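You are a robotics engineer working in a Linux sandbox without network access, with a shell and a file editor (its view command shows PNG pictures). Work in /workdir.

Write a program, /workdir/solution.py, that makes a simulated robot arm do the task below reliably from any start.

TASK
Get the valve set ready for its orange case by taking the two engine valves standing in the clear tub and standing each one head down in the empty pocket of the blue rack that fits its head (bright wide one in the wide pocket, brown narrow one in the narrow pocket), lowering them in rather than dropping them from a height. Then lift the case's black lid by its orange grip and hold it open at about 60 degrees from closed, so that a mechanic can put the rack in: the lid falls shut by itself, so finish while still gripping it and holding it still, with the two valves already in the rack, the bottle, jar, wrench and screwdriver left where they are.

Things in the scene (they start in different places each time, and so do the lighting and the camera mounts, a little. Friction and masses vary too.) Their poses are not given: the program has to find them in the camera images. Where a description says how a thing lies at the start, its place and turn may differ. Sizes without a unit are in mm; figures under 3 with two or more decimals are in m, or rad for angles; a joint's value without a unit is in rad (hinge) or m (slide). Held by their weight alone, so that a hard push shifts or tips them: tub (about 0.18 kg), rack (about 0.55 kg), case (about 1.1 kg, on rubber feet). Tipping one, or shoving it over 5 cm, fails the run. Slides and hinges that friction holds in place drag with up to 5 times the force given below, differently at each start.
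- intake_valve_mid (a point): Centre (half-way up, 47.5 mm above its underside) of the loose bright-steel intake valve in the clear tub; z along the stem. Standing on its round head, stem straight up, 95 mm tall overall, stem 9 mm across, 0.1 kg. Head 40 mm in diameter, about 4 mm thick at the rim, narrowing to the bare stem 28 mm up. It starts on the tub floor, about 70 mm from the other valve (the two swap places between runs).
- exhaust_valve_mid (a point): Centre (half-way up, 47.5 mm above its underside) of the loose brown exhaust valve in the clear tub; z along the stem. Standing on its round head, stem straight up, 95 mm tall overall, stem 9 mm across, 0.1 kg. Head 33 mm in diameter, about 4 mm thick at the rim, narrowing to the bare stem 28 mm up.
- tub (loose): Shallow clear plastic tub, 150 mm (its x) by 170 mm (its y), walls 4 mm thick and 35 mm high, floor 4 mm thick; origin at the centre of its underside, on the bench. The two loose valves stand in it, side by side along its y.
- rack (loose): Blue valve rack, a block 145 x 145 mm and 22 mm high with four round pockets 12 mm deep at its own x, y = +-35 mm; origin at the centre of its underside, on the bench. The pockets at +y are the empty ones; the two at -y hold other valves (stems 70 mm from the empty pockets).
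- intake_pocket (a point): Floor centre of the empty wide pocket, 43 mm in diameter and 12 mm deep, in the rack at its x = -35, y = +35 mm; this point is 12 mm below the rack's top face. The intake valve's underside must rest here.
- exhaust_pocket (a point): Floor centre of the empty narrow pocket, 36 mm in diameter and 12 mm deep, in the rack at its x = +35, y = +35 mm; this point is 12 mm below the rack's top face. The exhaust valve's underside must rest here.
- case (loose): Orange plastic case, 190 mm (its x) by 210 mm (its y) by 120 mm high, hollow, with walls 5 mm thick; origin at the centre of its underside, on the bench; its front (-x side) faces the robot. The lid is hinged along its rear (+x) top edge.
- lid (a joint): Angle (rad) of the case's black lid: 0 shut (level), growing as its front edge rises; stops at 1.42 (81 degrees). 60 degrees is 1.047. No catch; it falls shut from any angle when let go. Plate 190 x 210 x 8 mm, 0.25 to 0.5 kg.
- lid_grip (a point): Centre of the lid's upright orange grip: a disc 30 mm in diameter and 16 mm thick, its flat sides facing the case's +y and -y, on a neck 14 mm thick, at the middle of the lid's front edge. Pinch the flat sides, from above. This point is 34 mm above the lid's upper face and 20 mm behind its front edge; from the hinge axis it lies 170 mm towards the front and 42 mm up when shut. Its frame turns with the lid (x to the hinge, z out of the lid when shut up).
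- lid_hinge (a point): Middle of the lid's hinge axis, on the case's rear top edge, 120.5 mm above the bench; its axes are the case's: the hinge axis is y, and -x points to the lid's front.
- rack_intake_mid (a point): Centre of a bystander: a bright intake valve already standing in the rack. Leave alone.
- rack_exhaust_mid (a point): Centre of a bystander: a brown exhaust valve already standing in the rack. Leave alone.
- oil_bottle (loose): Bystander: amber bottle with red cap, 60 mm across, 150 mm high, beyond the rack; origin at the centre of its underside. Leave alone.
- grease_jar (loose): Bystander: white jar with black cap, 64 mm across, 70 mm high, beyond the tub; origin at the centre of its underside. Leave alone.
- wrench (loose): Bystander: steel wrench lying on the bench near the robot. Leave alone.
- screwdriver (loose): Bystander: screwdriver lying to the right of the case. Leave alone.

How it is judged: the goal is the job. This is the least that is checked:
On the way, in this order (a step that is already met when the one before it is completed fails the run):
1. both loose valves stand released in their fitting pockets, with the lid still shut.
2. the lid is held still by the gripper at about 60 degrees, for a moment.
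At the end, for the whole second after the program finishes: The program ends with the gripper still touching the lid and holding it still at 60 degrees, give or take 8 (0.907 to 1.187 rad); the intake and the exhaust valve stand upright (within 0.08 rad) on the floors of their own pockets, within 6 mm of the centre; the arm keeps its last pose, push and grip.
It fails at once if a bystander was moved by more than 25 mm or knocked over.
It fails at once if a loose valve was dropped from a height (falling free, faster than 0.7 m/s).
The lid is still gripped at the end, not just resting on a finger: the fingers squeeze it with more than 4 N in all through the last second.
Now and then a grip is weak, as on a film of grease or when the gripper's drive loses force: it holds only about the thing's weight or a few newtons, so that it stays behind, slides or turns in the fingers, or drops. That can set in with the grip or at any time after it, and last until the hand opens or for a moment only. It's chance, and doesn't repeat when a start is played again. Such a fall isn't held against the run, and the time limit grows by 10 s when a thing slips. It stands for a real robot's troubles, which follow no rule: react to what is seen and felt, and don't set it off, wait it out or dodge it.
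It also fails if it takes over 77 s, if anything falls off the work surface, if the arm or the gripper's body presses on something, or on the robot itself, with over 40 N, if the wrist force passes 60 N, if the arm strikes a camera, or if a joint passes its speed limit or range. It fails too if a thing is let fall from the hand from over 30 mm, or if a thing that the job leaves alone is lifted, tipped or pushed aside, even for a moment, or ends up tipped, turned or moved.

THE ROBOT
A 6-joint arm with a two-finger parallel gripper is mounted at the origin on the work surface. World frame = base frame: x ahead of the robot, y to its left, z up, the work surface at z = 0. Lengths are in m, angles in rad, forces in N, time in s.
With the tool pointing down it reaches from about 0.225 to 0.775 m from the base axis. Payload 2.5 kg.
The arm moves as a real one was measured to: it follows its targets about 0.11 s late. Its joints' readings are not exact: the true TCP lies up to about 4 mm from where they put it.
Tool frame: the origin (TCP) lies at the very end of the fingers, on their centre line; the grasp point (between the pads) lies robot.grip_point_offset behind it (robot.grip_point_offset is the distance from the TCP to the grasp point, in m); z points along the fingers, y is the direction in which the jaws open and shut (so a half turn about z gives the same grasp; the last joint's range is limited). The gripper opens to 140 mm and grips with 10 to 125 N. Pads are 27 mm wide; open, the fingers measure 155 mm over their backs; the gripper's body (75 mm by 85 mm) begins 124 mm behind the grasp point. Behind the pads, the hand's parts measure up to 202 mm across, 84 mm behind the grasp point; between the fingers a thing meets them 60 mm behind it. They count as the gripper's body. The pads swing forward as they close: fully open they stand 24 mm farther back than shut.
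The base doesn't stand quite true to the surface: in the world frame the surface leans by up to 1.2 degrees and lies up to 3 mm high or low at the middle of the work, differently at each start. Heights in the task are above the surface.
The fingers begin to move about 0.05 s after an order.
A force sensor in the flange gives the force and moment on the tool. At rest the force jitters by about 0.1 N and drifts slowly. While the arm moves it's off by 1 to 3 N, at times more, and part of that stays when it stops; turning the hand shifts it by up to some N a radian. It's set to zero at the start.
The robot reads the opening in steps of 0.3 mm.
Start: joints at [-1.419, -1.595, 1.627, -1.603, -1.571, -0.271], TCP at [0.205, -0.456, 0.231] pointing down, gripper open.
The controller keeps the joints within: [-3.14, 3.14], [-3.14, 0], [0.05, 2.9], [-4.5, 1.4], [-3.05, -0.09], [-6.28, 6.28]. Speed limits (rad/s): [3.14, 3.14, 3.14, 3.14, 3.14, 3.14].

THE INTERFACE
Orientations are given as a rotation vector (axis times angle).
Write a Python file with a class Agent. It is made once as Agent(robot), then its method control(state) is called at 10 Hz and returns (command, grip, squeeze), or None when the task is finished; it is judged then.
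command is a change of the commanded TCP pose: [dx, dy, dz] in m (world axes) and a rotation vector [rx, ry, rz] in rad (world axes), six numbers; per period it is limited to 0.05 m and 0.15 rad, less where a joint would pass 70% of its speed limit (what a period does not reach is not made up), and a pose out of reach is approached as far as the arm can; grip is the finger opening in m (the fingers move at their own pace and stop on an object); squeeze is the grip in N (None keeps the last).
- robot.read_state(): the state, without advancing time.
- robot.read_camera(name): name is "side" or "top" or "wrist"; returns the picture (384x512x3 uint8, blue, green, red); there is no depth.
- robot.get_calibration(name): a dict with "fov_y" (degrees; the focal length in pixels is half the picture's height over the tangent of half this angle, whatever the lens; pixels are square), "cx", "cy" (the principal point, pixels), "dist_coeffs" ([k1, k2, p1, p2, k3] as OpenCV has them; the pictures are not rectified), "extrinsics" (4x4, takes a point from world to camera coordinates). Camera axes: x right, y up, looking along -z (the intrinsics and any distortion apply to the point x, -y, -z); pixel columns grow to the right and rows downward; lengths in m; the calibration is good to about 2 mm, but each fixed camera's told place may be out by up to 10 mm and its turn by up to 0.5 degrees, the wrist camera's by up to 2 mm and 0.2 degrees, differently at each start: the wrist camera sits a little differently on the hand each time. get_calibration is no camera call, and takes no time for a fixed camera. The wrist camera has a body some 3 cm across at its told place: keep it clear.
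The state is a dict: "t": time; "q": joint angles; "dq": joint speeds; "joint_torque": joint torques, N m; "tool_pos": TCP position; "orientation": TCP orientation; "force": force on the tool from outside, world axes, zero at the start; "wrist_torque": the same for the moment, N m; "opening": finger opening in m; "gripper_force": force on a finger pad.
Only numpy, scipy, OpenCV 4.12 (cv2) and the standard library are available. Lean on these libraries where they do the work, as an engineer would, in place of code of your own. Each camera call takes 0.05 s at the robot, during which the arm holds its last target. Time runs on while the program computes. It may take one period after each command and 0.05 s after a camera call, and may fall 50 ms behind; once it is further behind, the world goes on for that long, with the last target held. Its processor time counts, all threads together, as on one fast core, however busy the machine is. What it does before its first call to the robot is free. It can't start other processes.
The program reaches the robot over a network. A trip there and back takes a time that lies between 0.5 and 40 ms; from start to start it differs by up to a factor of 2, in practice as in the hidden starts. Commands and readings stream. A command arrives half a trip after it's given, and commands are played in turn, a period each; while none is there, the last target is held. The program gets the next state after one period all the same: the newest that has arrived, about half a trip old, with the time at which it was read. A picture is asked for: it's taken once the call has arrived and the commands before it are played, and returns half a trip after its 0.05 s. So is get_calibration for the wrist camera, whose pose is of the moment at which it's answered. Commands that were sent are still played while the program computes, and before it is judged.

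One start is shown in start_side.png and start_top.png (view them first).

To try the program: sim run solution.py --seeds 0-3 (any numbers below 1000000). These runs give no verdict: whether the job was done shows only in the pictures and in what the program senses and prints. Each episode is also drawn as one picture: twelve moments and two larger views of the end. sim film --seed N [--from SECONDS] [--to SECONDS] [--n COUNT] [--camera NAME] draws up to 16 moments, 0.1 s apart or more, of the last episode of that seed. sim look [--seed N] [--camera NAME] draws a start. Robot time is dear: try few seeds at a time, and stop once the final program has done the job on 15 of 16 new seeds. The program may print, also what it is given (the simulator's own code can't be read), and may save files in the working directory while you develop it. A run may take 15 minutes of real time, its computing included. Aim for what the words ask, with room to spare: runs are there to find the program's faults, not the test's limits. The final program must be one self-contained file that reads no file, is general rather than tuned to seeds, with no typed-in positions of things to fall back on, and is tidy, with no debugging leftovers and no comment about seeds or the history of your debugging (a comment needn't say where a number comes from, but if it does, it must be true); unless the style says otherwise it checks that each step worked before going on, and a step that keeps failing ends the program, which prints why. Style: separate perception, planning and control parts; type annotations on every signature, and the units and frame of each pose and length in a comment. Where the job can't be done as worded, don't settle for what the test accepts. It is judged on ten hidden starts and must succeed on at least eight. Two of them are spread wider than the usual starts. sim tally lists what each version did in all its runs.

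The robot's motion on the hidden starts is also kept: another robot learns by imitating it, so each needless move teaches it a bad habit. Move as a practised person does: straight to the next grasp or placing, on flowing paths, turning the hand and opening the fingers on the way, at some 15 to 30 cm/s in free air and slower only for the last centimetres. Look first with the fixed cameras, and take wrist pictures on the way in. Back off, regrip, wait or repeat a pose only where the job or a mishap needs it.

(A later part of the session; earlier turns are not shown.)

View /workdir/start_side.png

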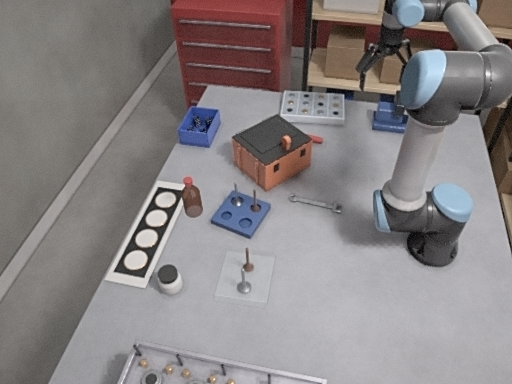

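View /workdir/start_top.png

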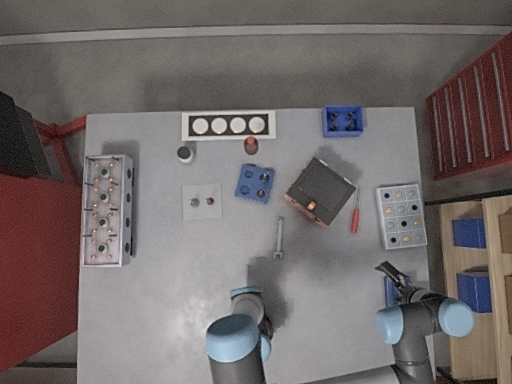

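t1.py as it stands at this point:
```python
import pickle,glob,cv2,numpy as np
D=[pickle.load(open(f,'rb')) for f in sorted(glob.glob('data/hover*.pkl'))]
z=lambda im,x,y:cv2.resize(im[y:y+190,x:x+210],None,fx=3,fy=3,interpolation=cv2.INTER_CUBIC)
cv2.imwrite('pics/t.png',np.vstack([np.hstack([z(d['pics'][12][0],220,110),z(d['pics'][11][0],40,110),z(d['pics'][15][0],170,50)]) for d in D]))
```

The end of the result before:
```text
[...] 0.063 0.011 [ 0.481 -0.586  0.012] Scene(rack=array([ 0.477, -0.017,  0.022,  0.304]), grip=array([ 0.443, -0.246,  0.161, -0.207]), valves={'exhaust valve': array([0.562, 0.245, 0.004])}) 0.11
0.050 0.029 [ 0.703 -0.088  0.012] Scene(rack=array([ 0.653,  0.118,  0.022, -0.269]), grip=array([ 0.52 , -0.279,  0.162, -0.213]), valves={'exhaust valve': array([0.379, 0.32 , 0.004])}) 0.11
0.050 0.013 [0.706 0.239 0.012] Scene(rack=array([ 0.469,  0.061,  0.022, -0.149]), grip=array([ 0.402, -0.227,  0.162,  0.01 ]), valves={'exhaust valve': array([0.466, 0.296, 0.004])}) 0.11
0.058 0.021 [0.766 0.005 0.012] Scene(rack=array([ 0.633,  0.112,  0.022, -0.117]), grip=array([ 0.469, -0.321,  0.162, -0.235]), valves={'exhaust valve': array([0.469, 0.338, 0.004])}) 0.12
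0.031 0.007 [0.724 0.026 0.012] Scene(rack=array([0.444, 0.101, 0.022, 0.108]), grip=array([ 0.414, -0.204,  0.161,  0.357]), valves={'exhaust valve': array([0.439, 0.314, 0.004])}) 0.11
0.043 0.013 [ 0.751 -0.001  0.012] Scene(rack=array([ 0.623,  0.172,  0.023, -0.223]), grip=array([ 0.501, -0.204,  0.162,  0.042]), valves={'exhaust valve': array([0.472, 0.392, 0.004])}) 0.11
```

```bash
cd /workdir; cat solution.py rec.py > dev.py; sim run dev.py --seeds 0-2
```

```text
seed 0: ran (22.87 s, 0.07 s of it while the program computed)
  peaks (forces smoothed over 0.04 s; joint_speed as a share of its limit): {'wrist_N': 18.85, 'joint_speed': 0.24}
  printed:
    held [ 0.    -0.     0.058] [0.0005 0.0005 0.0578]
    held [0.0006 0.0005 0.0578]
    rack [0.5862 0.0025 0.0244 0.221 ] [0.5879 0.0036 0.0237 0.2265]
    held [0.0004 0.0004 0.0577]
    rack [0.588  0.0016 0.0232 0.2272]
    touch depth 0.01324005463826677 10.736116368090673
    held [-0.    -0.     0.058] [0.0008 0.0004 0.0569]
    held [0.0008 0.0004 0.0568]
    rack [0.588  0.0016 0.0232 0.2272] [0.5873 0.0035 0.023  0.2242]
    held [0.0008 0.0006 0.0567]
    rack [0.5871 0.0021 0.0233 0.2249]
    touch depth 0.011270577121895206 16.57573790712986
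    grip [ 0.4215 -0.2366  0.1622  0.0001] [ 0.4135 -0.2364  0.158   0.0084]
    data/run1799215623.394.pkl
seed 1: ran (22.69 s, 0.11 s of it while the program computed)
  peaks (forces smoothed over 0.04 s; joint_speed as a share of its limit): {'wrist_N': 27.81, 'joint_speed': 0.23}
  printed:
    held [ 0.    -0.     0.058] [ 0.0005 -0.001   0.0587]
    held [ 0.0005 -0.001   0.0587]
    rack [ 0.5416  0.0053  0.0227 -0.2134] [ 0.5431  0.0063  0.0218 -0.2103]
    held None
    rack [ 0.5424  0.0045  0.0208 -0.2125]
    touch depth 0.010274006790439948 10.178899310736941
    held [ 0.    -0.     0.058] [ 0.0007 -0.001   0.0579]
    held [ 0.0008 -0.001   0.0578]
    rack [ 0.5424  0.0045  0.0208 -0.2125] [ 0.5425  0.0065  0.0213 -0.2108]
    held [ 0.0005 -0.0008  0.0577]
    rack [ 0.5419  0.0051  0.0211 -0.2125]
    touch depth 0.00909403258777634 23.916513207060916
    grip [ 0.4873 -0.2736  0.1614 -0.2216] [ 0.4918 -0.2875  0.1572 -0.2117]
    data/run1799215626.929.pkl
seed 2: ran (22.57 s, 0.14 s of it while the program computed)
  peaks (forces smoothed over 0.04 s; joint_speed as a share of its limit): {'wrist_N': 13.36, 'joint_speed': 0.29}
  printed:
    held [-0.     0.     0.058] [0.0006 0.0006 0.0573]
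    held [0.0006 0.0006 0.0572]
    rack [0.5384 0.1755 0.0224 0.2835] [0.5396 0.1752 0.0218 0.2849]
    held [0.0008 0.0005 0.0572]
    rack [0.5398 0.1748 0.0218 0.2853]
    touch depth 0.012552735231289015 10.988840182206012
    held [-0.     0.     0.058] [0.0009 0.0006 0.0567]
    held [0.0009 0.0007 0.0565]
    rack [0.5398 0.1748 0.0218 0.2853] [0.5391 0.1754 0.0216 0.2834]
    held [0.0009 0.0007 0.0563]
    rack [0.539  0.175  0.0218 0.2829]
    touch depth 0.010664693461613608 8.0205105875675
    grip [ 0.541  -0.1293  0.1616 -0.0038] [ 0.5284 -0.1303  0.1545 -0.0056]
    data/run1799215625.335.pkl
seed 0 drawn, picture: /workdir/pics/film_18_0.png
seed 1 drawn, picture: /workdir/pics/film_18_1.png
seed 2 drawn, picture: /workdir/pics/film_18_2.png
3 run
```

View /workdir/pics/film_18_1.png

```bash
cd /workdir; cat > show.py <<'E'
import pickle,sys,cv2,numpy as np
np.set_printoptions(precision=4,suppress=True,linewidth=170)
R=pickle.load(open(sys.argv[1],'rb'))
ims=[]
for p in R['pics']:
    im=p[1].copy();cv2.putText(im,'%.1f'%p[0],(5,25),0,.8,(0,255,255),2);ims.append(im)
ims+=[f[1] for f in R['fixed'][2:]]
ims=ims[-20:]
while len(ims)%4: ims.append(0*ims[0])
cv2.imwrite('pics/t.png',np.vstack([np.hstack(ims[i:i+4]) for i in range(0,len(ims),4)]))
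if len(sys.argv)>2:
  for s,c in R['log']:
    if float(sys.argv[2])<=s['t']<=float(sys.argv[3]) and c: print('%.2f'%s['t'],s['tool_pos'],s['force'].round(1),s['wrist_torque'].round(2),'%.4f %.1f'%(s['opening'],s['gripper_force']),(c[0][:3]*1000).round(1),c[1:])
E
python3 show.py data/run1799215626.929.pkl 3.5 23
```

View /workdir/pics/t.png

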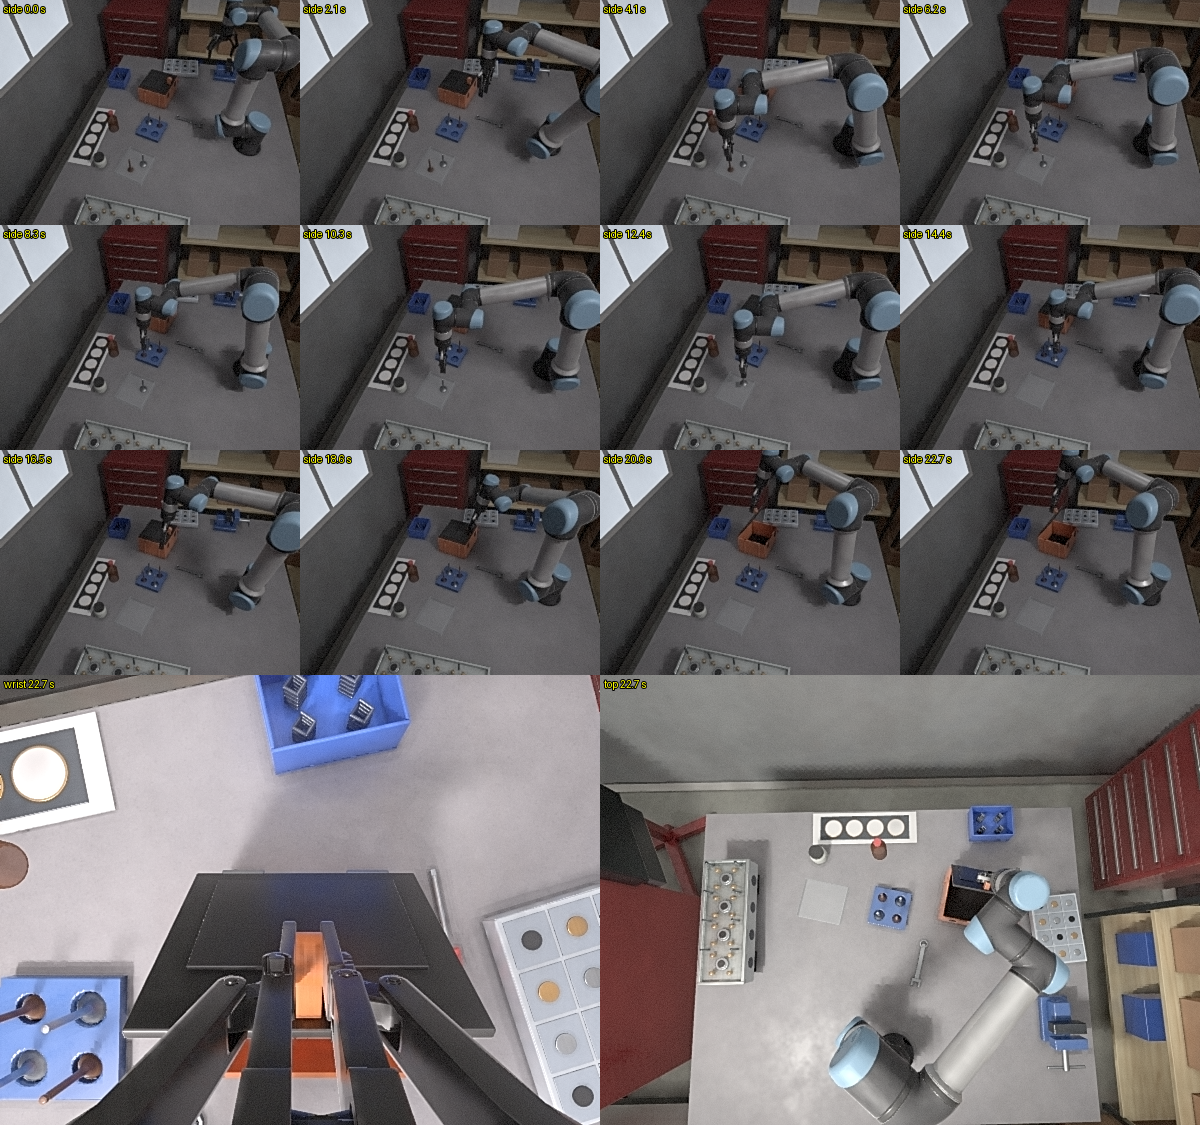

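```text
3.54 [0.565  0.2491 0.1798] [-0.1  4.4 -1.6] [ 0.1  -0.01  0.08] 0.0359 0.0 [  7.5  10.2 -11.1] (0.036, 25.0)
3.64 [0.5762 0.2684 0.1685] [ 2.8  4.9 -1.6] [ 0.17 -0.07  0.06] 0.0359 0.0 [  3.4   2.9 -11.1] (0.036, 25.0)
3.74 [0.5844 0.2807 0.1572] [2.8 5.9 0. ] [ 0.18 -0.07  0.08] 0.0359 0.0 [  0.5  -0.7 -10.2] (0.036, 25.0)
3.84 [0.5888 0.2858 0.1459] [ 1.4  5.4 -0.2] [ 0.11 -0.06  0.07] 0.0359 0.0 [  0.   -0.2 -10.5] (0.036, 25.0)
3.94 [0.5904 0.2866 0.1355] [ 1.2  4.3 -0.8] [ 0.02 -0.04  0.08] 0.0359 0.0 [  0.1   0.1 -12.3] (0.036, 25.0)
4.12 [0.5908 0.2864 0.1222] [1.9 4.6 1.5] [ 0.01 -0.    0.08] 0.0359 0.0 [  0.7   0.6 -12.3] (0.036, 25.0)
4.22 [0.5911 0.2866 0.1131] [1.1 3.7 0.1] [-0.    0.03  0.07] 0.0359 0.0 [  0.7   0.6 -12.3] (0.036, 25.0)
4.32 [0.5916 0.287  0.1011] [1.9 4.2 0.1] [0.   0.01 0.08] 0.0359 0.0 [  0.1   0.1 -12.3] (0.036, 25.0)
4.42 [0.5922 0.2875 0.0887] [1.6 3.8 0.5] [ 0.02 -0.    0.08] 0.0359 0.0 [ 0.   0.  -9.1] (0.036, 25.0)
4.52 [0.5924 0.2877 0.0766] [2.1 4.7 0. ] [0.01 0.01 0.08] 0.0359 0.0 [ 0.   0.  -1.4] (0.036, 25.0)
4.62 [0.5923 0.2877 0.067 ] [ 1.3  4.2 -0.4] [ 0.01 -0.    0.08] 0.0359 0.0 [0. 0. 0.] (0.0, 25.0)
4.72 [0.5923 0.2877 0.0634] [ 1.3  4.7 -0.3] [0.01 0.   0.08] 0.0319 0.0 [0. 0. 0.] (0.0, 25.0)
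4.82 [0.5924 0.2877 0.0627] [ 2.4  1.5 -0.4] [-0.64 -0.14  0.07] 0.0078 18.2 [0. 0. 0.] (0.0, 25.0)
4.92 [0.5924 0.2877 0.0626] [1.5 4.7 0.3] [0.01 0.06 0.08] 0.0075 24.9 [0.  0.  1.2] (0.0, 25.0)
5.02 [0.5924 0.2877 0.0627] [ 1.3  4.7 -0.4] [ 0.   -0.01  0.08] 0.0075 24.9 [0.  0.  8.4] (0.0, 25.0)
5.12 [0.5922 0.2877 0.064 ] [ 1.5  4.8 -1.2] [0.01 0.01 0.09] 0.0075 24.9 [ 0.   0.  13.9] (0.0, 25.0)
5.22 [0.5922 0.2877 0.0705] [ 1.6  5.4 -2.2] [0.01 0.03 0.09] 0.0075 24.9 [ 0.   0.  13.9] (0.0, 25.0)
5.32 [0.5923 0.2877 0.0825] [ 1.   4.6 -0.6] [0.01 0.   0.08] 0.0075 24.9 [-0.  -0.9  8.4] (0.0, 25.0)
5.42 [0.5926 0.2876 0.0959] [ 1.6  4.  -1.2] [0.02 0.   0.07] 0.0075 24.9 [-0.3 -7.3  1.2] (0.0, 25.0)
5.52 [0.5926 0.2866 0.1055] [1.6 5.6 0.7] [0.16 0.03 0.08] 0.0075 24.9 [ -0.6 -15.3   0. ] (0.0, 25.0)
5.70 [0.5921 0.2787 0.1095] [ 0.7  6.3 -1.4] [0.3  0.02 0.08] 0.0075 24.9 [ -0.7 -19.    0. ] (0.0, 25.0)
5.80 [0.5917 0.2673 0.1095] [ 1.7  5.5 -1.4] [0.16 0.02 0.07] 0.0075 24.9 [ -0.7 -19.    0. ] (0.0, 25.0)
5.90 [0.5911 0.2499 0.1095] [ 0.4  5.9 -1.2] [0.04 0.03 0.09] 0.0075 24.9 [ -0.7 -19.    0. ] (0.0, 25.0)
6.00 [0.5905 0.2312 0.1096] [-0.1  3.5 -0.4] [0.01 0.02 0.08] 0.0075 24.9 [ -0.7 -19.    0. ] (0.0, 25.0)
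6.10 [0.5898 0.2122 0.1096] [ 0.8  5.4 -1.2] [0.01 0.03 0.09] 0.0075 24.9 [ -0.7 -19.    0. ] (0.0, 25.0)
6.20 [0.5891 0.1933 0.1096] [ 0.3  6.1 -0.5] [0.02 0.02 0.08] 0.0075 24.9 [ -0.7 -19.    0. ] (0.0, 25.0)
6.30 [0.5884 0.1743 0.1096] [ 1.6  4.9 -1.7] [0.02 0.02 0.09] 0.0075 24.9 [ -0.7 -19.    0. ] (0.0, 25.0)
6.40 [0.5877 0.1553 0.1096] [ 1.1  6.  -0.2] [0.01 0.02 0.08] 0.0075 24.9 [ -0.7 -19.    0. ] (0.0, 25.0)
6.50 [0.587  0.1364 0.1096] [ 1.9  3.9 -1.4] [0.01 0.01 0.07] 0.0075 24.9 [ -0.6 -19.    0. ] (0.0, 25.0)
6.67 [0.5861 0.1124 0.1096] [ 0.9  6.1 -0.8] [0.29 0.01 0.09] 0.0075 24.9 [ -0.2 -18.9   0. ] (0.0, 25.0)
6.78 [0.5857 0.0979 0.1096] [ 0.8  5.8 -1.3] [0.09 0.01 0.09] 0.0075 24.9 [ -0.2 -18.9   0. ] (0.0, 25.0)
6.88 [0.5854 0.0795 0.1096] [ 2.1  4.8 -0.9] [0.04 0.02 0.08] 0.0075 24.9 [ -0.5 -15.3  -2.1] (0.0, 25.0)
6.97 [0.5851 0.0609 0.1094] [ 0.8  5.  -0.2] [-0.07 -0.    0.1 ] 0.0075 24.9 [-0.3 -7.3 -4.2] (0.0, 25.0)
7.08 [0.5848 0.0451 0.1078] [1.  3.5 0.2] [-0.18  0.03  0.08] 0.0075 24.9 [-0.  -0.9 -4.2] (0.0, 25.0)
7.17 [0.5844 0.0358 0.1043] [ 0.7  4.  -1.3] [-0.16  0.03  0.08] 0.0075 24.9 [ 0.   0.  -4.2] (0.0, 25.0)
7.28 [0.5842 0.0327 0.1001] [ 1.5  3.5 -1.1] [-0.04  0.02  0.08] 0.0075 24.9 [-0.3 -0.9 -4.2] (0.0, 25.0)
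7.46 [0.5841 0.032  0.0947] [1.2 4.3 0.3] [0.03 0.01 0.07] 0.0075 24.9 [-0.3 -0.9 -2.1] (0.0, 25.0)
7.56 [0.5839 0.0314 0.0917] [ 1.   4.2 -0.8] [0.02 0.01 0.08] 0.0075 24.9 [ 0.   0.  -2.5] (0.0, 25.0)
7.66 [0.5836 0.0306 0.0891] [ 1.   3.9 -0.4] [-0.    0.01  0.07] 0.0075 24.9 [ 0.   0.  -2.5] (0.0, 25.0)
7.76 [0.5836 0.0303 0.0866] [2.  3.8 0.2] [-0.01  0.    0.08] 0.0075 24.9 [ 0.   0.  -2.5] (0.0, 25.0)
7.86 [0.5836 0.0303 0.0841] [ 1.6  4.3 -0.7] [0.01 0.01 0.07] 0.0075 24.9 [ 0.   0.  -2.5] (0.0, 25.0)
7.96 [0.5836 0.0303 0.0816] [ 2.   4.  -0.5] [ 0.   -0.    0.08] 0.0075 24.9 [ 0.   0.  -2.5] (0.0, 25.0)
8.06 [0.5836 0.0303 0.0791] [ 1.   5.1 -0.1] [0.01 0.   0.08] 0.0075 24.9 [ 0.   0.  -2.5] (0.0, 25.0)
8.16 [0.5836 0.0303 0.0766] [ 2.3  4.9 -0.5] [ 0.01 -0.    0.09] 0.0075 24.9 [ 0.   0.  -2.5] (0.0, 25.0)
8.26 [0.5836 0.0303 0.0741] [ 1.   4.4 -0.6] [0.01 0.01 0.09] 0.0075 24.9 [ 0.   0.  -1.2] (0.0, 25.0)
8.36 [0.5835 0.0303 0.0717] [ 1.2  3.8 -0.8] [0.01 0.01 0.07] 0.0075 24.9 [ 0.   0.  -1.2] (0.0, 25.0)
8.46 [0.5835 0.0303 0.0701] [ 1.   4.5 -0.7] [0.01 0.01 0.08] 0.0075 24.9 [ 0.   0.  -1.2] (0.0, 25.0)
8.56 [0.5838 0.0302 0.0692] [-0.7  4.1  9.4] [0.03 0.55 0.08] 0.0075 25.8 [0.  0.  1.8] (0.036, 25.0)
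8.66 [0.5842 0.0302 0.0689] [ 0.8  4.5 -0.1] [-0.02 -0.01  0.09] 0.0115 0.0 [0. 0. 0.] (0.036, 25.0)
8.76 [0.5836 0.0303 0.0688] [1.3 4.6 0.6] [ 0.02 -0.01  0.08] 0.0346 0.0 [0.  0.  0.8] (0.036, 25.0)
8.86 [0.5836 0.0303 0.0693] [0.9 4.5 0.3] [0.02 0.   0.08] 0.0359 0.0 [0.  0.  6.5] (0.036, 25.0)
8.96 [0.5835 0.0303 0.0703] [ 0.5  4.8 -1. ] [0.01 0.02 0.07] 0.0359 0.0 [ 0.   0.  13.6] (0.036, 25.0)
9.06 [0.5834 0.0303 0.0755] [ 2.2  4.2 -1.7] [0.01 0.01 0.08] 0.0359 0.0 [ 0.   0.  16.7] (0.036, 25.0)
9.16 [0.5835 0.0303 0.087 ] [ 1.5  4.2 -0.1] [0.01 0.01 0.06] 0.0359 0.0 [ 0.   0.  13.6] (0.036, 25.0)
9.26 [0.5837 0.0303 0.1023] [1.4 5.1 0.3] [0.02 0.   0.09] 0.0359 0.0 [-0.2  0.7  6.5] (0.036, 25.0)
9.36 [0.5839 0.0304 0.1163] [1.1 3.5 0.9] [ 0.   -0.    0.07] 0.0359 0.0 [-1.3  5.6  0.8] (0.036, 25.0)
9.46 [0.5837 0.0312 0.1246] [1.7 3.8 0. ] [-0.09 -0.02  0.07] 0.0359 0.0 [-3.1 13.5  0. ] (0.036, 25.0)
9.56 [0.5825 0.0359 0.1273] [2.3 3.6 0.7] [-0.16 -0.03  0.08] 0.0359 0.0 [-4.9 21.2  0. ] (0.036, 25.0)
9.66 [0.5798 0.0474 0.1277] [1.9 2.2 0.3] [-0.17 -0.04  0.07] 0.0359 0.0 [-5.9 25.6  0. ] (0.036, 25.0)
9.76 [0.5755 0.0664 0.1277] [1.7 3.  0.6] [-0.11 -0.02  0.07] 0.0359 0.0 [-6. 26.  0.] (0.036, 25.0)
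9.86 [0.57   0.0905 0.1277] [ 2.   3.4 -0. ] [-0.02  0.02  0.06] 0.0359 0.0 [-6. 26.  0.] (0.036, 25.0)
9.96 [0.5641 0.1162 0.1278] [ 1.   3.8 -0.9] [0.01 0.02 0.06] 0.0359 0.0 [-6. 26.  0.] (0.036, 25.0)
10.06 [0.558  0.1422 0.1278] [2.4 5.  0.6] [0.02 0.01 0.08] 0.0359 0.0 [-5.9 25.6  0. ] (0.036, 25.0)
10.16 [0.552  0.1682 0.1278] [1.  3.6 0.9] [0.01 0.   0.06] 0.0359 0.0 [-4.9 21.2  0. ] (0.036, 25.0)
10.26 [0.5461 0.1937 0.1278] [2.3 4.3 1.6] [0.09 0.02 0.08] 0.0359 0.0 [-3.1 13.5  0. ] (0.036, 25.0)
10.36 [0.5409 0.2156 0.1278] [2.2 5.1 0.4] [0.17 0.05 0.08] 0.0359 0.0 [-1.3  5.6  0. ] (0.036, 25.0)
10.46 [0.5373 0.231  0.1278] [1.8 5.7 0.5] [0.19 0.04 0.09] 0.0359 0.0 [-0.2  0.7 -1.2] (0.036, 25.0)
10.56 [0.5354 0.2389 0.1277] [ 1.1  4.8 -0.7] [0.13 0.03 0.09] 0.0359 0.0 [ 0.   0.  -7.9] (0.036, 25.0)
10.66 [0.5349 0.2413 0.1264] [1.4 4.4 1.1] [0.05 0.02 0.07] 0.0359 0.0 [  0.1   0.1 -11.6] (0.036, 25.0)
10.83 [0.5348 0.2417 0.1182] [1.4 5.1 1.6] [ 0.01 -0.01  0.08] 0.0359 0.0 [  0.6   0.5 -11.5] (0.036, 25.0)
10.93 [0.5351 0.2418 0.1098] [1.4 4.4 0.8] [0.01 0.02 0.07] 0.0359 0.0 [  0.6   0.5 -11.5] (0.036, 25.0)
11.03 [0.5354 0.2422 0.0985] [1.1 4.5 0.9] [0.01 0.   0.08] 0.0359 0.0 [  0.1   0.1 -11.6] (0.036, 25.0)
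11.13 [0.5359 0.2426 0.087 ] [ 1.3  4.5 -0.1] [0.02 0.01 0.08] 0.0359 0.0 [ 0.   0.  -7.9] (0.036, 25.0)
11.23 [0.536  0.2427 0.0758] [1.  4.4 0. ] [0.01 0.   0.07] 0.0359 0.0 [ 0.   0.  -1.2] (0.036, 25.0)
11.33 [0.5359 0.2427 0.0672] [ 1.4  5.3 -0.5] [ 0.01 -0.    0.08] 0.0359 0.0 [0. 0. 0.] (0.0, 25.0)
11.43 [0.5359 0.2427 0.0639] [ 1.2  4.3 -0.3] [0.   0.   0.07] 0.0319 0.0 [0. 0. 0.] (0.0, 25.0)
11.53 [0.536  0.2427 0.0634] [ 2.6  1.6 -0.2] [-0.48 -0.11  0.07] 0.0078 17.5 [0. 0. 0.] (0.0, 25.0)
11.63 [0.5361 0.2428 0.0633] [1.7 4.4 0.5] [-0.01  0.05  0.08] 0.0075 26.3 [0.  0.  1.2] (0.0, 25.0)
11.73 [0.536  0.2428 0.0634] [ 1.9  4.4 -1.1] [ 0.01 -0.    0.07] 0.0075 26.3 [0.  0.  8.4] (0.0, 25.0)
11.83 [0.5359 0.2427 0.0646] [ 1.5  3.9 -1.4] [-0.    0.02  0.06] 0.0075 26.3 [ 0.   0.  13.9] (0.0, 25.0)
11.93 [0.5358 0.2427 0.0712] [ 1.9  3.9 -1.6] [0.01 0.03 0.07] 0.0075 26.3 [ 0.   0.  13.9] (0.0, 25.0)
12.03 [0.536  0.2427 0.0832] [ 2.3  3.8 -1.2] [0.01 0.02 0.07] 0.0075 26.3 [-0.1 -0.9  8.4] (0.0, 25.0)
12.13 [0.5362 0.2427 0.0966] [ 1.6  4.7 -1. ] [0.02 0.01 0.07] 0.0075 26.3 [-0.8 -7.2  1.2] (0.0, 25.0)
12.23 [0.5362 0.2416 0.1062] [0.7 6.5 0.5] [ 0.16 -0.01  0.1 ] 0.0075 26.3 [ -1.6 -15.1   0. ] (0.0, 25.0)
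12.41 [0.5352 0.234  0.1101] [ 1.1  6.1 -0.1] [ 0.29 -0.    0.08] 0.0075 26.2 [ -2.  -18.8   0. ] (0.0, 25.0)
12.51 [0.534  0.2226 0.1102] [0.8 6.3 1.1] [ 0.17 -0.01  0.08] 0.0075 26.2 [ -2.  -18.8   0. ] (0.0, 25.0)
12.61 [0.5322 0.2054 0.1102] [ 1.3  5.5 -0.5] [0.04 0.   0.1 ] 0.0075 26.2 [ -2.  -18.8   0. ] (0.0, 25.0)
12.71 [0.5303 0.1869 0.1102] [1.1 3.9 0.4] [0.02 0.02 0.08] 0.0075 26.2 [ -2.  -18.8   0. ] (0.0, 25.0)
12.81 [0.5284 0.1681 0.1103] [ 1.5  5.2 -1.3] [0.02 0.01 0.1 ] 0.0075 26.2 [ -2.  -18.8   0. ] (0.0, 25.0)
12.91 [0.5264 0.1493 0.1103] [ 2.5  4.5 -1.1] [0.01 0.02 0.08] 0.0075 26.2 [ -2.  -18.7   0. ] (0.0, 25.0)
13.08 [0.5239 0.1256 0.1103] [ 1.3  7.5 -1.1] [ 0.29 -0.    0.08] 0.0075 26.2 [ -2.2 -18.5   0. ] (0.0, 25.0)
13.18 [0.5223 0.1112 0.1103] [ 1.4  6.  -0.6] [0.07 0.02 0.08] 0.0075 26.2 [ -2.2 -18.5   0. ] (0.0, 25.0)
13.28 [0.5203 0.0932 0.1102] [ 2.4  6.1 -0.8] [ 0.02 -0.    0.1 ] 0.0075 26.2 [ -1.6 -15.   -2.6] (0.0, 25.0)
13.38 [0.5182 0.0751 0.1101] [ 1.2  4.9 -1. ] [-0.07  0.02  0.07] 0.0075 26.2 [-0.8 -7.2 -4.5] (0.0, 25.0)
13.48 [0.5165 0.0597 0.1081] [ 0.7  3.1 -0.4] [-0.17  0.03  0.09] 0.0075 26.2 [-0.1 -0.9 -4.5] (0.0, 25.0)
13.58 [0.5154 0.0505 0.1042] [ 0.3  3.1 -1. ] [-0.17  0.04  0.08] 0.0075 26.2 [ 0.   0.  -4.5] (0.0, 25.0)
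13.68 [0.515  0.0475 0.0998] [ 1.9  4.2 -1.1] [-0.04  0.02  0.09] 0.0075 26.2 [-0.3 -0.7 -4.5] (0.0, 25.0)
13.86 [0.5149 0.0468 0.0941] [ 1.8  5.3 -1.4] [0.03 0.01 0.09] 0.0075 26.2 [-0.3 -0.7 -2.6] (0.0, 25.0)
13.96 [0.5147 0.0464 0.0908] [ 1.   5.2 -1. ] [0.02 0.02 0.08] 0.0075 26.2 [ 0.   0.  -2.5] (0.0, 25.0)
14.06 [0.5144 0.0458 0.0877] [ 1.6  4.6 -0.8] [-0.01  0.01  0.08] 0.0075 26.2 [ 0.   0.  -2.5] (0.0, 25.0)
14.16 [0.5143 0.0456 0.0852] [ 1.6  5.  -0. ] [0.01 0.02 0.08] 0.0075 26.2 [ 0.   0.  -2.5] (0.0, 25.0)
14.26 [0.5143 0.0456 0.0827] [ 1.4  4.1 -0.1] [0.01 0.01 0.08] 0.0075 26.2 [ 0.   0.  -2.5] (0.0, 25.0)
14.36 [0.5143 0.0456 0.0802] [ 0.6  4.4 -0.5] [0.01 0.02 0.09] 0.0075 26.2 [ 0.   0.  -2.5] (0.0, 25.0)
14.46 [0.5143 0.0455 0.0777] [ 0.8  5.1 -1.6] [0.01 0.02 0.07] 0.0075 26.2 [ 0.   0.  -2.5] (0.0, 25.0)
14.56 [0.5143 0.0455 0.0752] [ 1.2  5.3 -1.1] [0.02 0.01 0.08] 0.0075 26.2 [ 0.   0.  -2.5] (0.0, 25.0)
14.66 [0.5143 0.0456 0.0726] [ 1.5  4.8 -0.9] [0.01 0.02 0.08] 0.0075 26.2 [ 0.   0.  -1.2] (0.0, 25.0)
14.76 [0.5143 0.0456 0.0702] [1.  5.2 1.6] [-0.02  0.1   0.07] 0.0075 26.6 [ 0.   0.  -1.2] (0.0, 25.0)
14.86 [0.5152 0.0453 0.0698] [-2.4  4.6 22.9] [0.11 1.25 0.09] 0.0075 28.3 [0.  0.  2.6] (0.036, 25.0)
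14.96 [0.5156 0.0453 0.0695] [ 1.   4.2 -0.4] [ 0.   -0.01  0.08] 0.0115 0.0 [0. 0. 0.] (0.036, 25.0)
15.06 [0.5144 0.0455 0.0692] [1.7 4.3 0. ] [0.01 0.01 0.07] 0.0346 0.0 [0.  0.  0.7] (0.036, 25.0)
15.16 [0.5144 0.0455 0.0698] [1.3 3.9 0.2] [0.01 0.   0.07] 0.0359 0.0 [0.  0.  5.7] (0.036, 25.0)
15.26 [0.5143 0.0456 0.0707] [ 1.6  4.3 -1.5] [0.   0.02 0.07] 0.0359 0.0 [ 0.   0.  13.8] (0.036, 25.0)
15.36 [0.5141 0.0456 0.0754] [ 2.   3.7 -1.3] [0.01 0.01 0.07] 0.0359 0.0 [ 0.   0.  21.7] (0.036, 25.0)
15.46 [0.5142 0.0456 0.0872] [ 1.1  3.8 -1.5] [0.01 0.02 0.06] 0.0359 0.0 [ 0.   0.  26.3] (0.036, 25.0)
15.56 [0.5144 0.0455 0.1066] [ 1.2  3.7 -1.1] [0.01 0.02 0.07] 0.0359 0.0 [ 0.   0.  26.3] (0.036, 25.0)
15.66 [0.5147 0.0455 0.1313] [ 0.6  5.5 -0.9] [0.02 0.01 0.07] 0.0359 0.0 [-0.  -0.7 21.7] (0.036, 25.0)
15.76 [0.5148 0.0454 0.1571] [ 1.6  6.  -1.2] [0.04 0.01 0.1 ] 0.0359 0.0 [-0.4 -5.6 13.8] (0.036, 25.0)
15.86 [0.5148 0.0445 0.1797] [0.2 5.  1. ] [ 0.11 -0.01  0.07] 0.0359 0.0 [ -1.  -13.6   5.7] (0.036, 25.0)
15.96 [0.5145 0.0398 0.1955] [1.4 5.6 1.9] [ 0.19 -0.02  0.08] 0.0359 0.0 [ -1.5 -21.4   0.7] (0.036, 25.0)
16.06 [0.5136 0.0281 0.2036] [ 1.5  4.3 -0.2] [ 0.19 -0.02  0.08] 0.0359 0.0 [ -1.8 -26.    0. ] (0.05, 25.0)
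16.16 [0.5122 0.009  0.206 ] [1.  6.9 0.7] [0.14 0.04 0.09] 0.0400 0.0 [ -1.9 -26.5   0. ] (0.05, 25.0)
16.26 [ 0.5105 -0.0153  0.2064] [1.5 5.7 0.1] [0.05 0.1  0.1 ] 0.0498 0.0 [ -1.9 -26.5   0. ] (0.05, 25.0)
16.36 [ 0.5087 -0.0414  0.2064] [0.6 5.  0.2] [0.02 0.15 0.08] 0.0498 0.0 [ -1.9 -26.5   0. ] (0.05, 25.0)
16.46 [ 0.5068 -0.0679  0.2064] [ 1.1  4.7 -0.5] [0.03 0.18 0.09] 0.0498 0.0 [ -1.9 -26.5   0. ] (0.05, 25.0)
16.56 [ 0.505  -0.0943  0.2064] [ 1.   3.9 -1.6] [0.03 0.23 0.08] 0.0498 0.0 [ -1.9 -26.5   0. ] (0.05, 25.0)
16.66 [ 0.5031 -0.1208  0.2064] [0.5 3.4 0.8] [0.04 0.26 0.07] 0.0498 0.0 [ -1.9 -26.5   0. ] (0.05, 25.0)
16.76 [ 0.5013 -0.1473  0.2064] [1.2 4.2 0.7] [0.05 0.31 0.07] 0.0498 0.0 [ -1.9 -26.5   0. ] (0.05, 25.0)
16.86 [ 0.4995 -0.1738  0.2064] [ 1.9  4.3 -0.7] [0.06 0.35 0.08] 0.0498 0.0 [ -1.8 -26.    0. ] (0.05, 25.0)
16.96 [ 0.4976 -0.2002  0.2064] [1.6 3.6 2.5] [0.05 0.38 0.07] 0.0498 0.0 [ -1.5 -21.4   0. ] (0.05, 25.0)
17.06 [ 0.4957 -0.226   0.2063] [0.3 3.  0. ] [-0.    0.44  0.04] 0.0498 0.0 [ -1.  -13.6   0. ] (0.05, 25.0)
17.16 [ 0.494  -0.2483  0.2063] [1.3 3.7 1.1] [-0.06  0.47  0.02] 0.0498 0.0 [-0.1 -6.6  0. ] (0.05, 25.0)
17.34 [ 0.4924 -0.268   0.2063] [ 1.   3.3 -1. ] [0.14 0.49 0.07] 0.0498 0.0 [ 1.9 -6.6 -1.5] (0.05, 25.0)
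17.44 [ 0.4926 -0.2735  0.2062] [0.5 3.8 1.1] [0.12 0.52 0.07] 0.0498 0.0 [ 1.9 -5.9 -9.3] (0.05, 25.0)
17.54 [ 0.494  -0.28    0.2048] [0.5 4.4 2.2] [0.08 0.45 0.07] 0.0498 0.0 [  0.3  -1.  -11.4] (0.05, 25.0)
17.64 [ 0.4957 -0.2857  0.1976] [0.4 3.1 1.1] [0.01 0.44 0.04] 0.0498 0.0 [  0.    0.  -11.4] (0.05, 25.0)
17.74 [ 0.4964 -0.2881  0.187 ] [0.7 5.  1.1] [0.07 0.46 0.06] 0.0498 0.0 [  0.    0.  -11.4] (0.05, 25.0)
17.84 [ 0.4966 -0.2886  0.1757] [1.4 4.2 1.5] [0.09 0.47 0.07] 0.0498 0.0 [  0.    0.  -11.4] (0.05, 25.0)
17.94 [ 0.4966 -0.2886  0.1642] [1.3 3.8 1. ] [0.11 0.48 0.05] 0.0498 0.0 [ 0.   0.  -9.3] (0.05, 25.0)
18.04 [ 0.4966 -0.2886  0.153 ] [1.  4.1 0.4] [0.1  0.49 0.06] 0.0498 0.0 [ 0.   0.  -1.5] (0.05, 25.0)
18.14 [ 0.4965 -0.2885  0.1436] [1.4 2.9 0.1] [0.11 0.51 0.06] 0.0498 0.0 [0. 0. 0.] (0.0, 22.0)
18.24 [ 0.4965 -0.2885  0.1398] [1.1 3.  1.3] [0.09 0.49 0.05] 0.0461 0.0 [0. 0. 0.] (0.0, 22.0)
18.34 [ 0.4965 -0.2885  0.1391] [1.2 3.  1.4] [0.1  0.48 0.04] 0.0214 0.0 [0. 0. 0.] (0.0, 22.0)
18.44 [ 0.4965 -0.2887  0.1392] [-0.8  2.9  3.5] [ 0.02  0.81 -0.17] 0.0153 23.9 [0. 0. 0.] (0.0, 22.0)
18.54 [ 0.4965 -0.2887  0.1392] [-0.6  2.9  3.2] [ 0.03  0.8  -0.16] 0.0153 23.9 [ 0.3 -0.1  1.4] (0.0, 22.0)
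18.72 [ 0.4965 -0.2887  0.1392] [ 0.6  1.9 -0. ] [-0.19  0.66 -0.22] 0.0153 23.6 [ 2.5 -0.5  8.9] (0.0, 22.0)
18.82 [ 0.4968 -0.2886  0.1404] [ 2.   0.7 -4.5] [-0.37  0.64 -0.26] 0.0153 23.1 [ 4.  -0.9 11.7] (0.0, 22.0)
18.92 [ 0.4985 -0.2889  0.1469] [ 1.9  1.3 -4.8] [-0.23  0.9  -0.23] 0.0153 23.0 [ 4.9 -1.  11.4] (0.0, 22.0)
19.02 [ 0.5022 -0.2898  0.1575] [ 1.7  2.2 -4.9] [-0.07  0.85 -0.19] 0.0153 22.8 [ 5.6 -1.2 11. ] (0.0, 22.0)
19.12 [ 0.5069 -0.2908  0.1688] [ 1.4  2.1 -5.5] [-0.05  0.88 -0.16] 0.0153 22.6 [ 6.4 -1.4 10.6] (0.0, 22.0)
19.22 [ 0.5123 -0.2919  0.1799] [ 2.4  2.2 -4.9] [-0.02  0.91 -0.15] 0.0153 22.4 [ 7.1 -1.5 10.1] (0.0, 22.0)
19.32 [ 0.5185 -0.2932  0.1906] [ 2.5  2.3 -5.3] [-0.02  0.93 -0.13] 0.0153 22.3 [ 7.8 -1.7  9.6] (0.0, 22.0)
19.42 [ 0.5253 -0.2947  0.2008] [ 1.7  2.5 -5.5] [ 0.01  1.   -0.12] 0.0153 22.1 [ 8.4 -1.8  9. ] (0.0, 22.0)
19.52 [ 0.5329 -0.2964  0.2105] [ 1.3  2.8 -5.5] [-0.02  1.09 -0.13] 0.0153 21.9 [ 9.  -1.9  8.3] (0.0, 22.0)
19.62 [ 0.5411 -0.2982  0.2196] [-0.1  2.8 -4.8] [ 0.    1.25 -0.15] 0.0153 21.8 [ 9.6 -2.1  7.7] (0.0, 22.0)
19.72 [ 0.55   -0.3001  0.2281] [-1.   2.8 -4.5] [ 0.06  1.47 -0.14] 0.0153 21.8 [10.1 -2.2  6.9] (0.0, 22.0)
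19.82 [ 0.5594 -0.3022  0.236 ] [-0.2  2.5 -3.7] [ 0.1   1.64 -0.14] 0.0153 21.8 [10.6 -2.3  6.2] (0.0, 22.0)
19.92 [ 0.5693 -0.3044  0.2432] [-1.5  2.9 -2.2] [ 0.12  1.77 -0.14] 0.0153 21.9 [11.  -2.4  5.4] (0.0, 22.0)
20.02 [ 0.5798 -0.3066  0.2496] [-2.6  3.3 -2.4] [ 0.14  1.86 -0.15] 0.0153 21.9 [11.3 -2.4  4.6] (0.0, 22.0)
20.12 [ 0.5906 -0.309   0.2554] [-3.   4.  -0.8] [ 0.11  1.91 -0.15] 0.0153 22.0 [ 8.6 -1.9  2.9] (0.0, 22.0)
20.22 [ 0.6016 -0.3114  0.2603] [-3.3  3.8  0.5] [ 0.06  1.86 -0.17] 0.0153 22.1 [ 1.3 -0.3  0.4] (0.0, 22.0)
20.32 [ 0.6105 -0.3134  0.2636] [-1.9  2.7  0.5] [-0.04  1.72 -0.18] 0.0153 22.2 [0. 0. 0.] (0.0, 45.0)
20.42 [ 0.6138 -0.314   0.2645] [-1.9  4.3 -1.3] [0.26 2.12 0.01] 0.0142 49.0 [0. 0. 0.] (0.0, 45.0)
20.52 [ 0.6145 -0.314   0.2645] [-2.9  3.8 -1.3] [0.25 2.25 0.  ] 0.0142 49.0 [0. 0. 0.] (0.0, 45.0)
20.62 [ 0.6146 -0.3141  0.2646] [-2.9  3.4 -1.4] [0.24 2.27 0.01] 0.0142 49.0 [0. 0. 0.] (0.0, 45.0)
20.72 [ 0.6146 -0.314   0.2646] [-2.6  3.5 -1.7] [0.27 2.26 0.02] 0.0142 49.0 [0. 0. 0.] (0.0, 45.0)
20.97 [ 0.6146 -0.314   0.2646] [-2.2  3.7 -1.5] [0.3  2.24 0.03] 0.0142 49.0 [0. 0. 0.] (0.0, 45.0)
21.07 [ 0.6146 -0.314   0.2646] [-2.6  3.8 -1.4] [0.29 2.24 0.04] 0.0142 49.0 [0. 0. 0.] (0.0, 45.0)
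21.17 [ 0.6146 -0.314   0.2646] [-2.6  3.7 -1.3] [0.29 2.24 0.02] 0.0142 49.0 [0. 0. 0.] (0.0, 45.0)
21.27 [ 0.6146 -0.314   0.2646] [-2.1  3.3 -1.5] [0.29 2.24 0.04] 0.0142 49.0 [0. 0. 0.] (0.0, 45.0)
```

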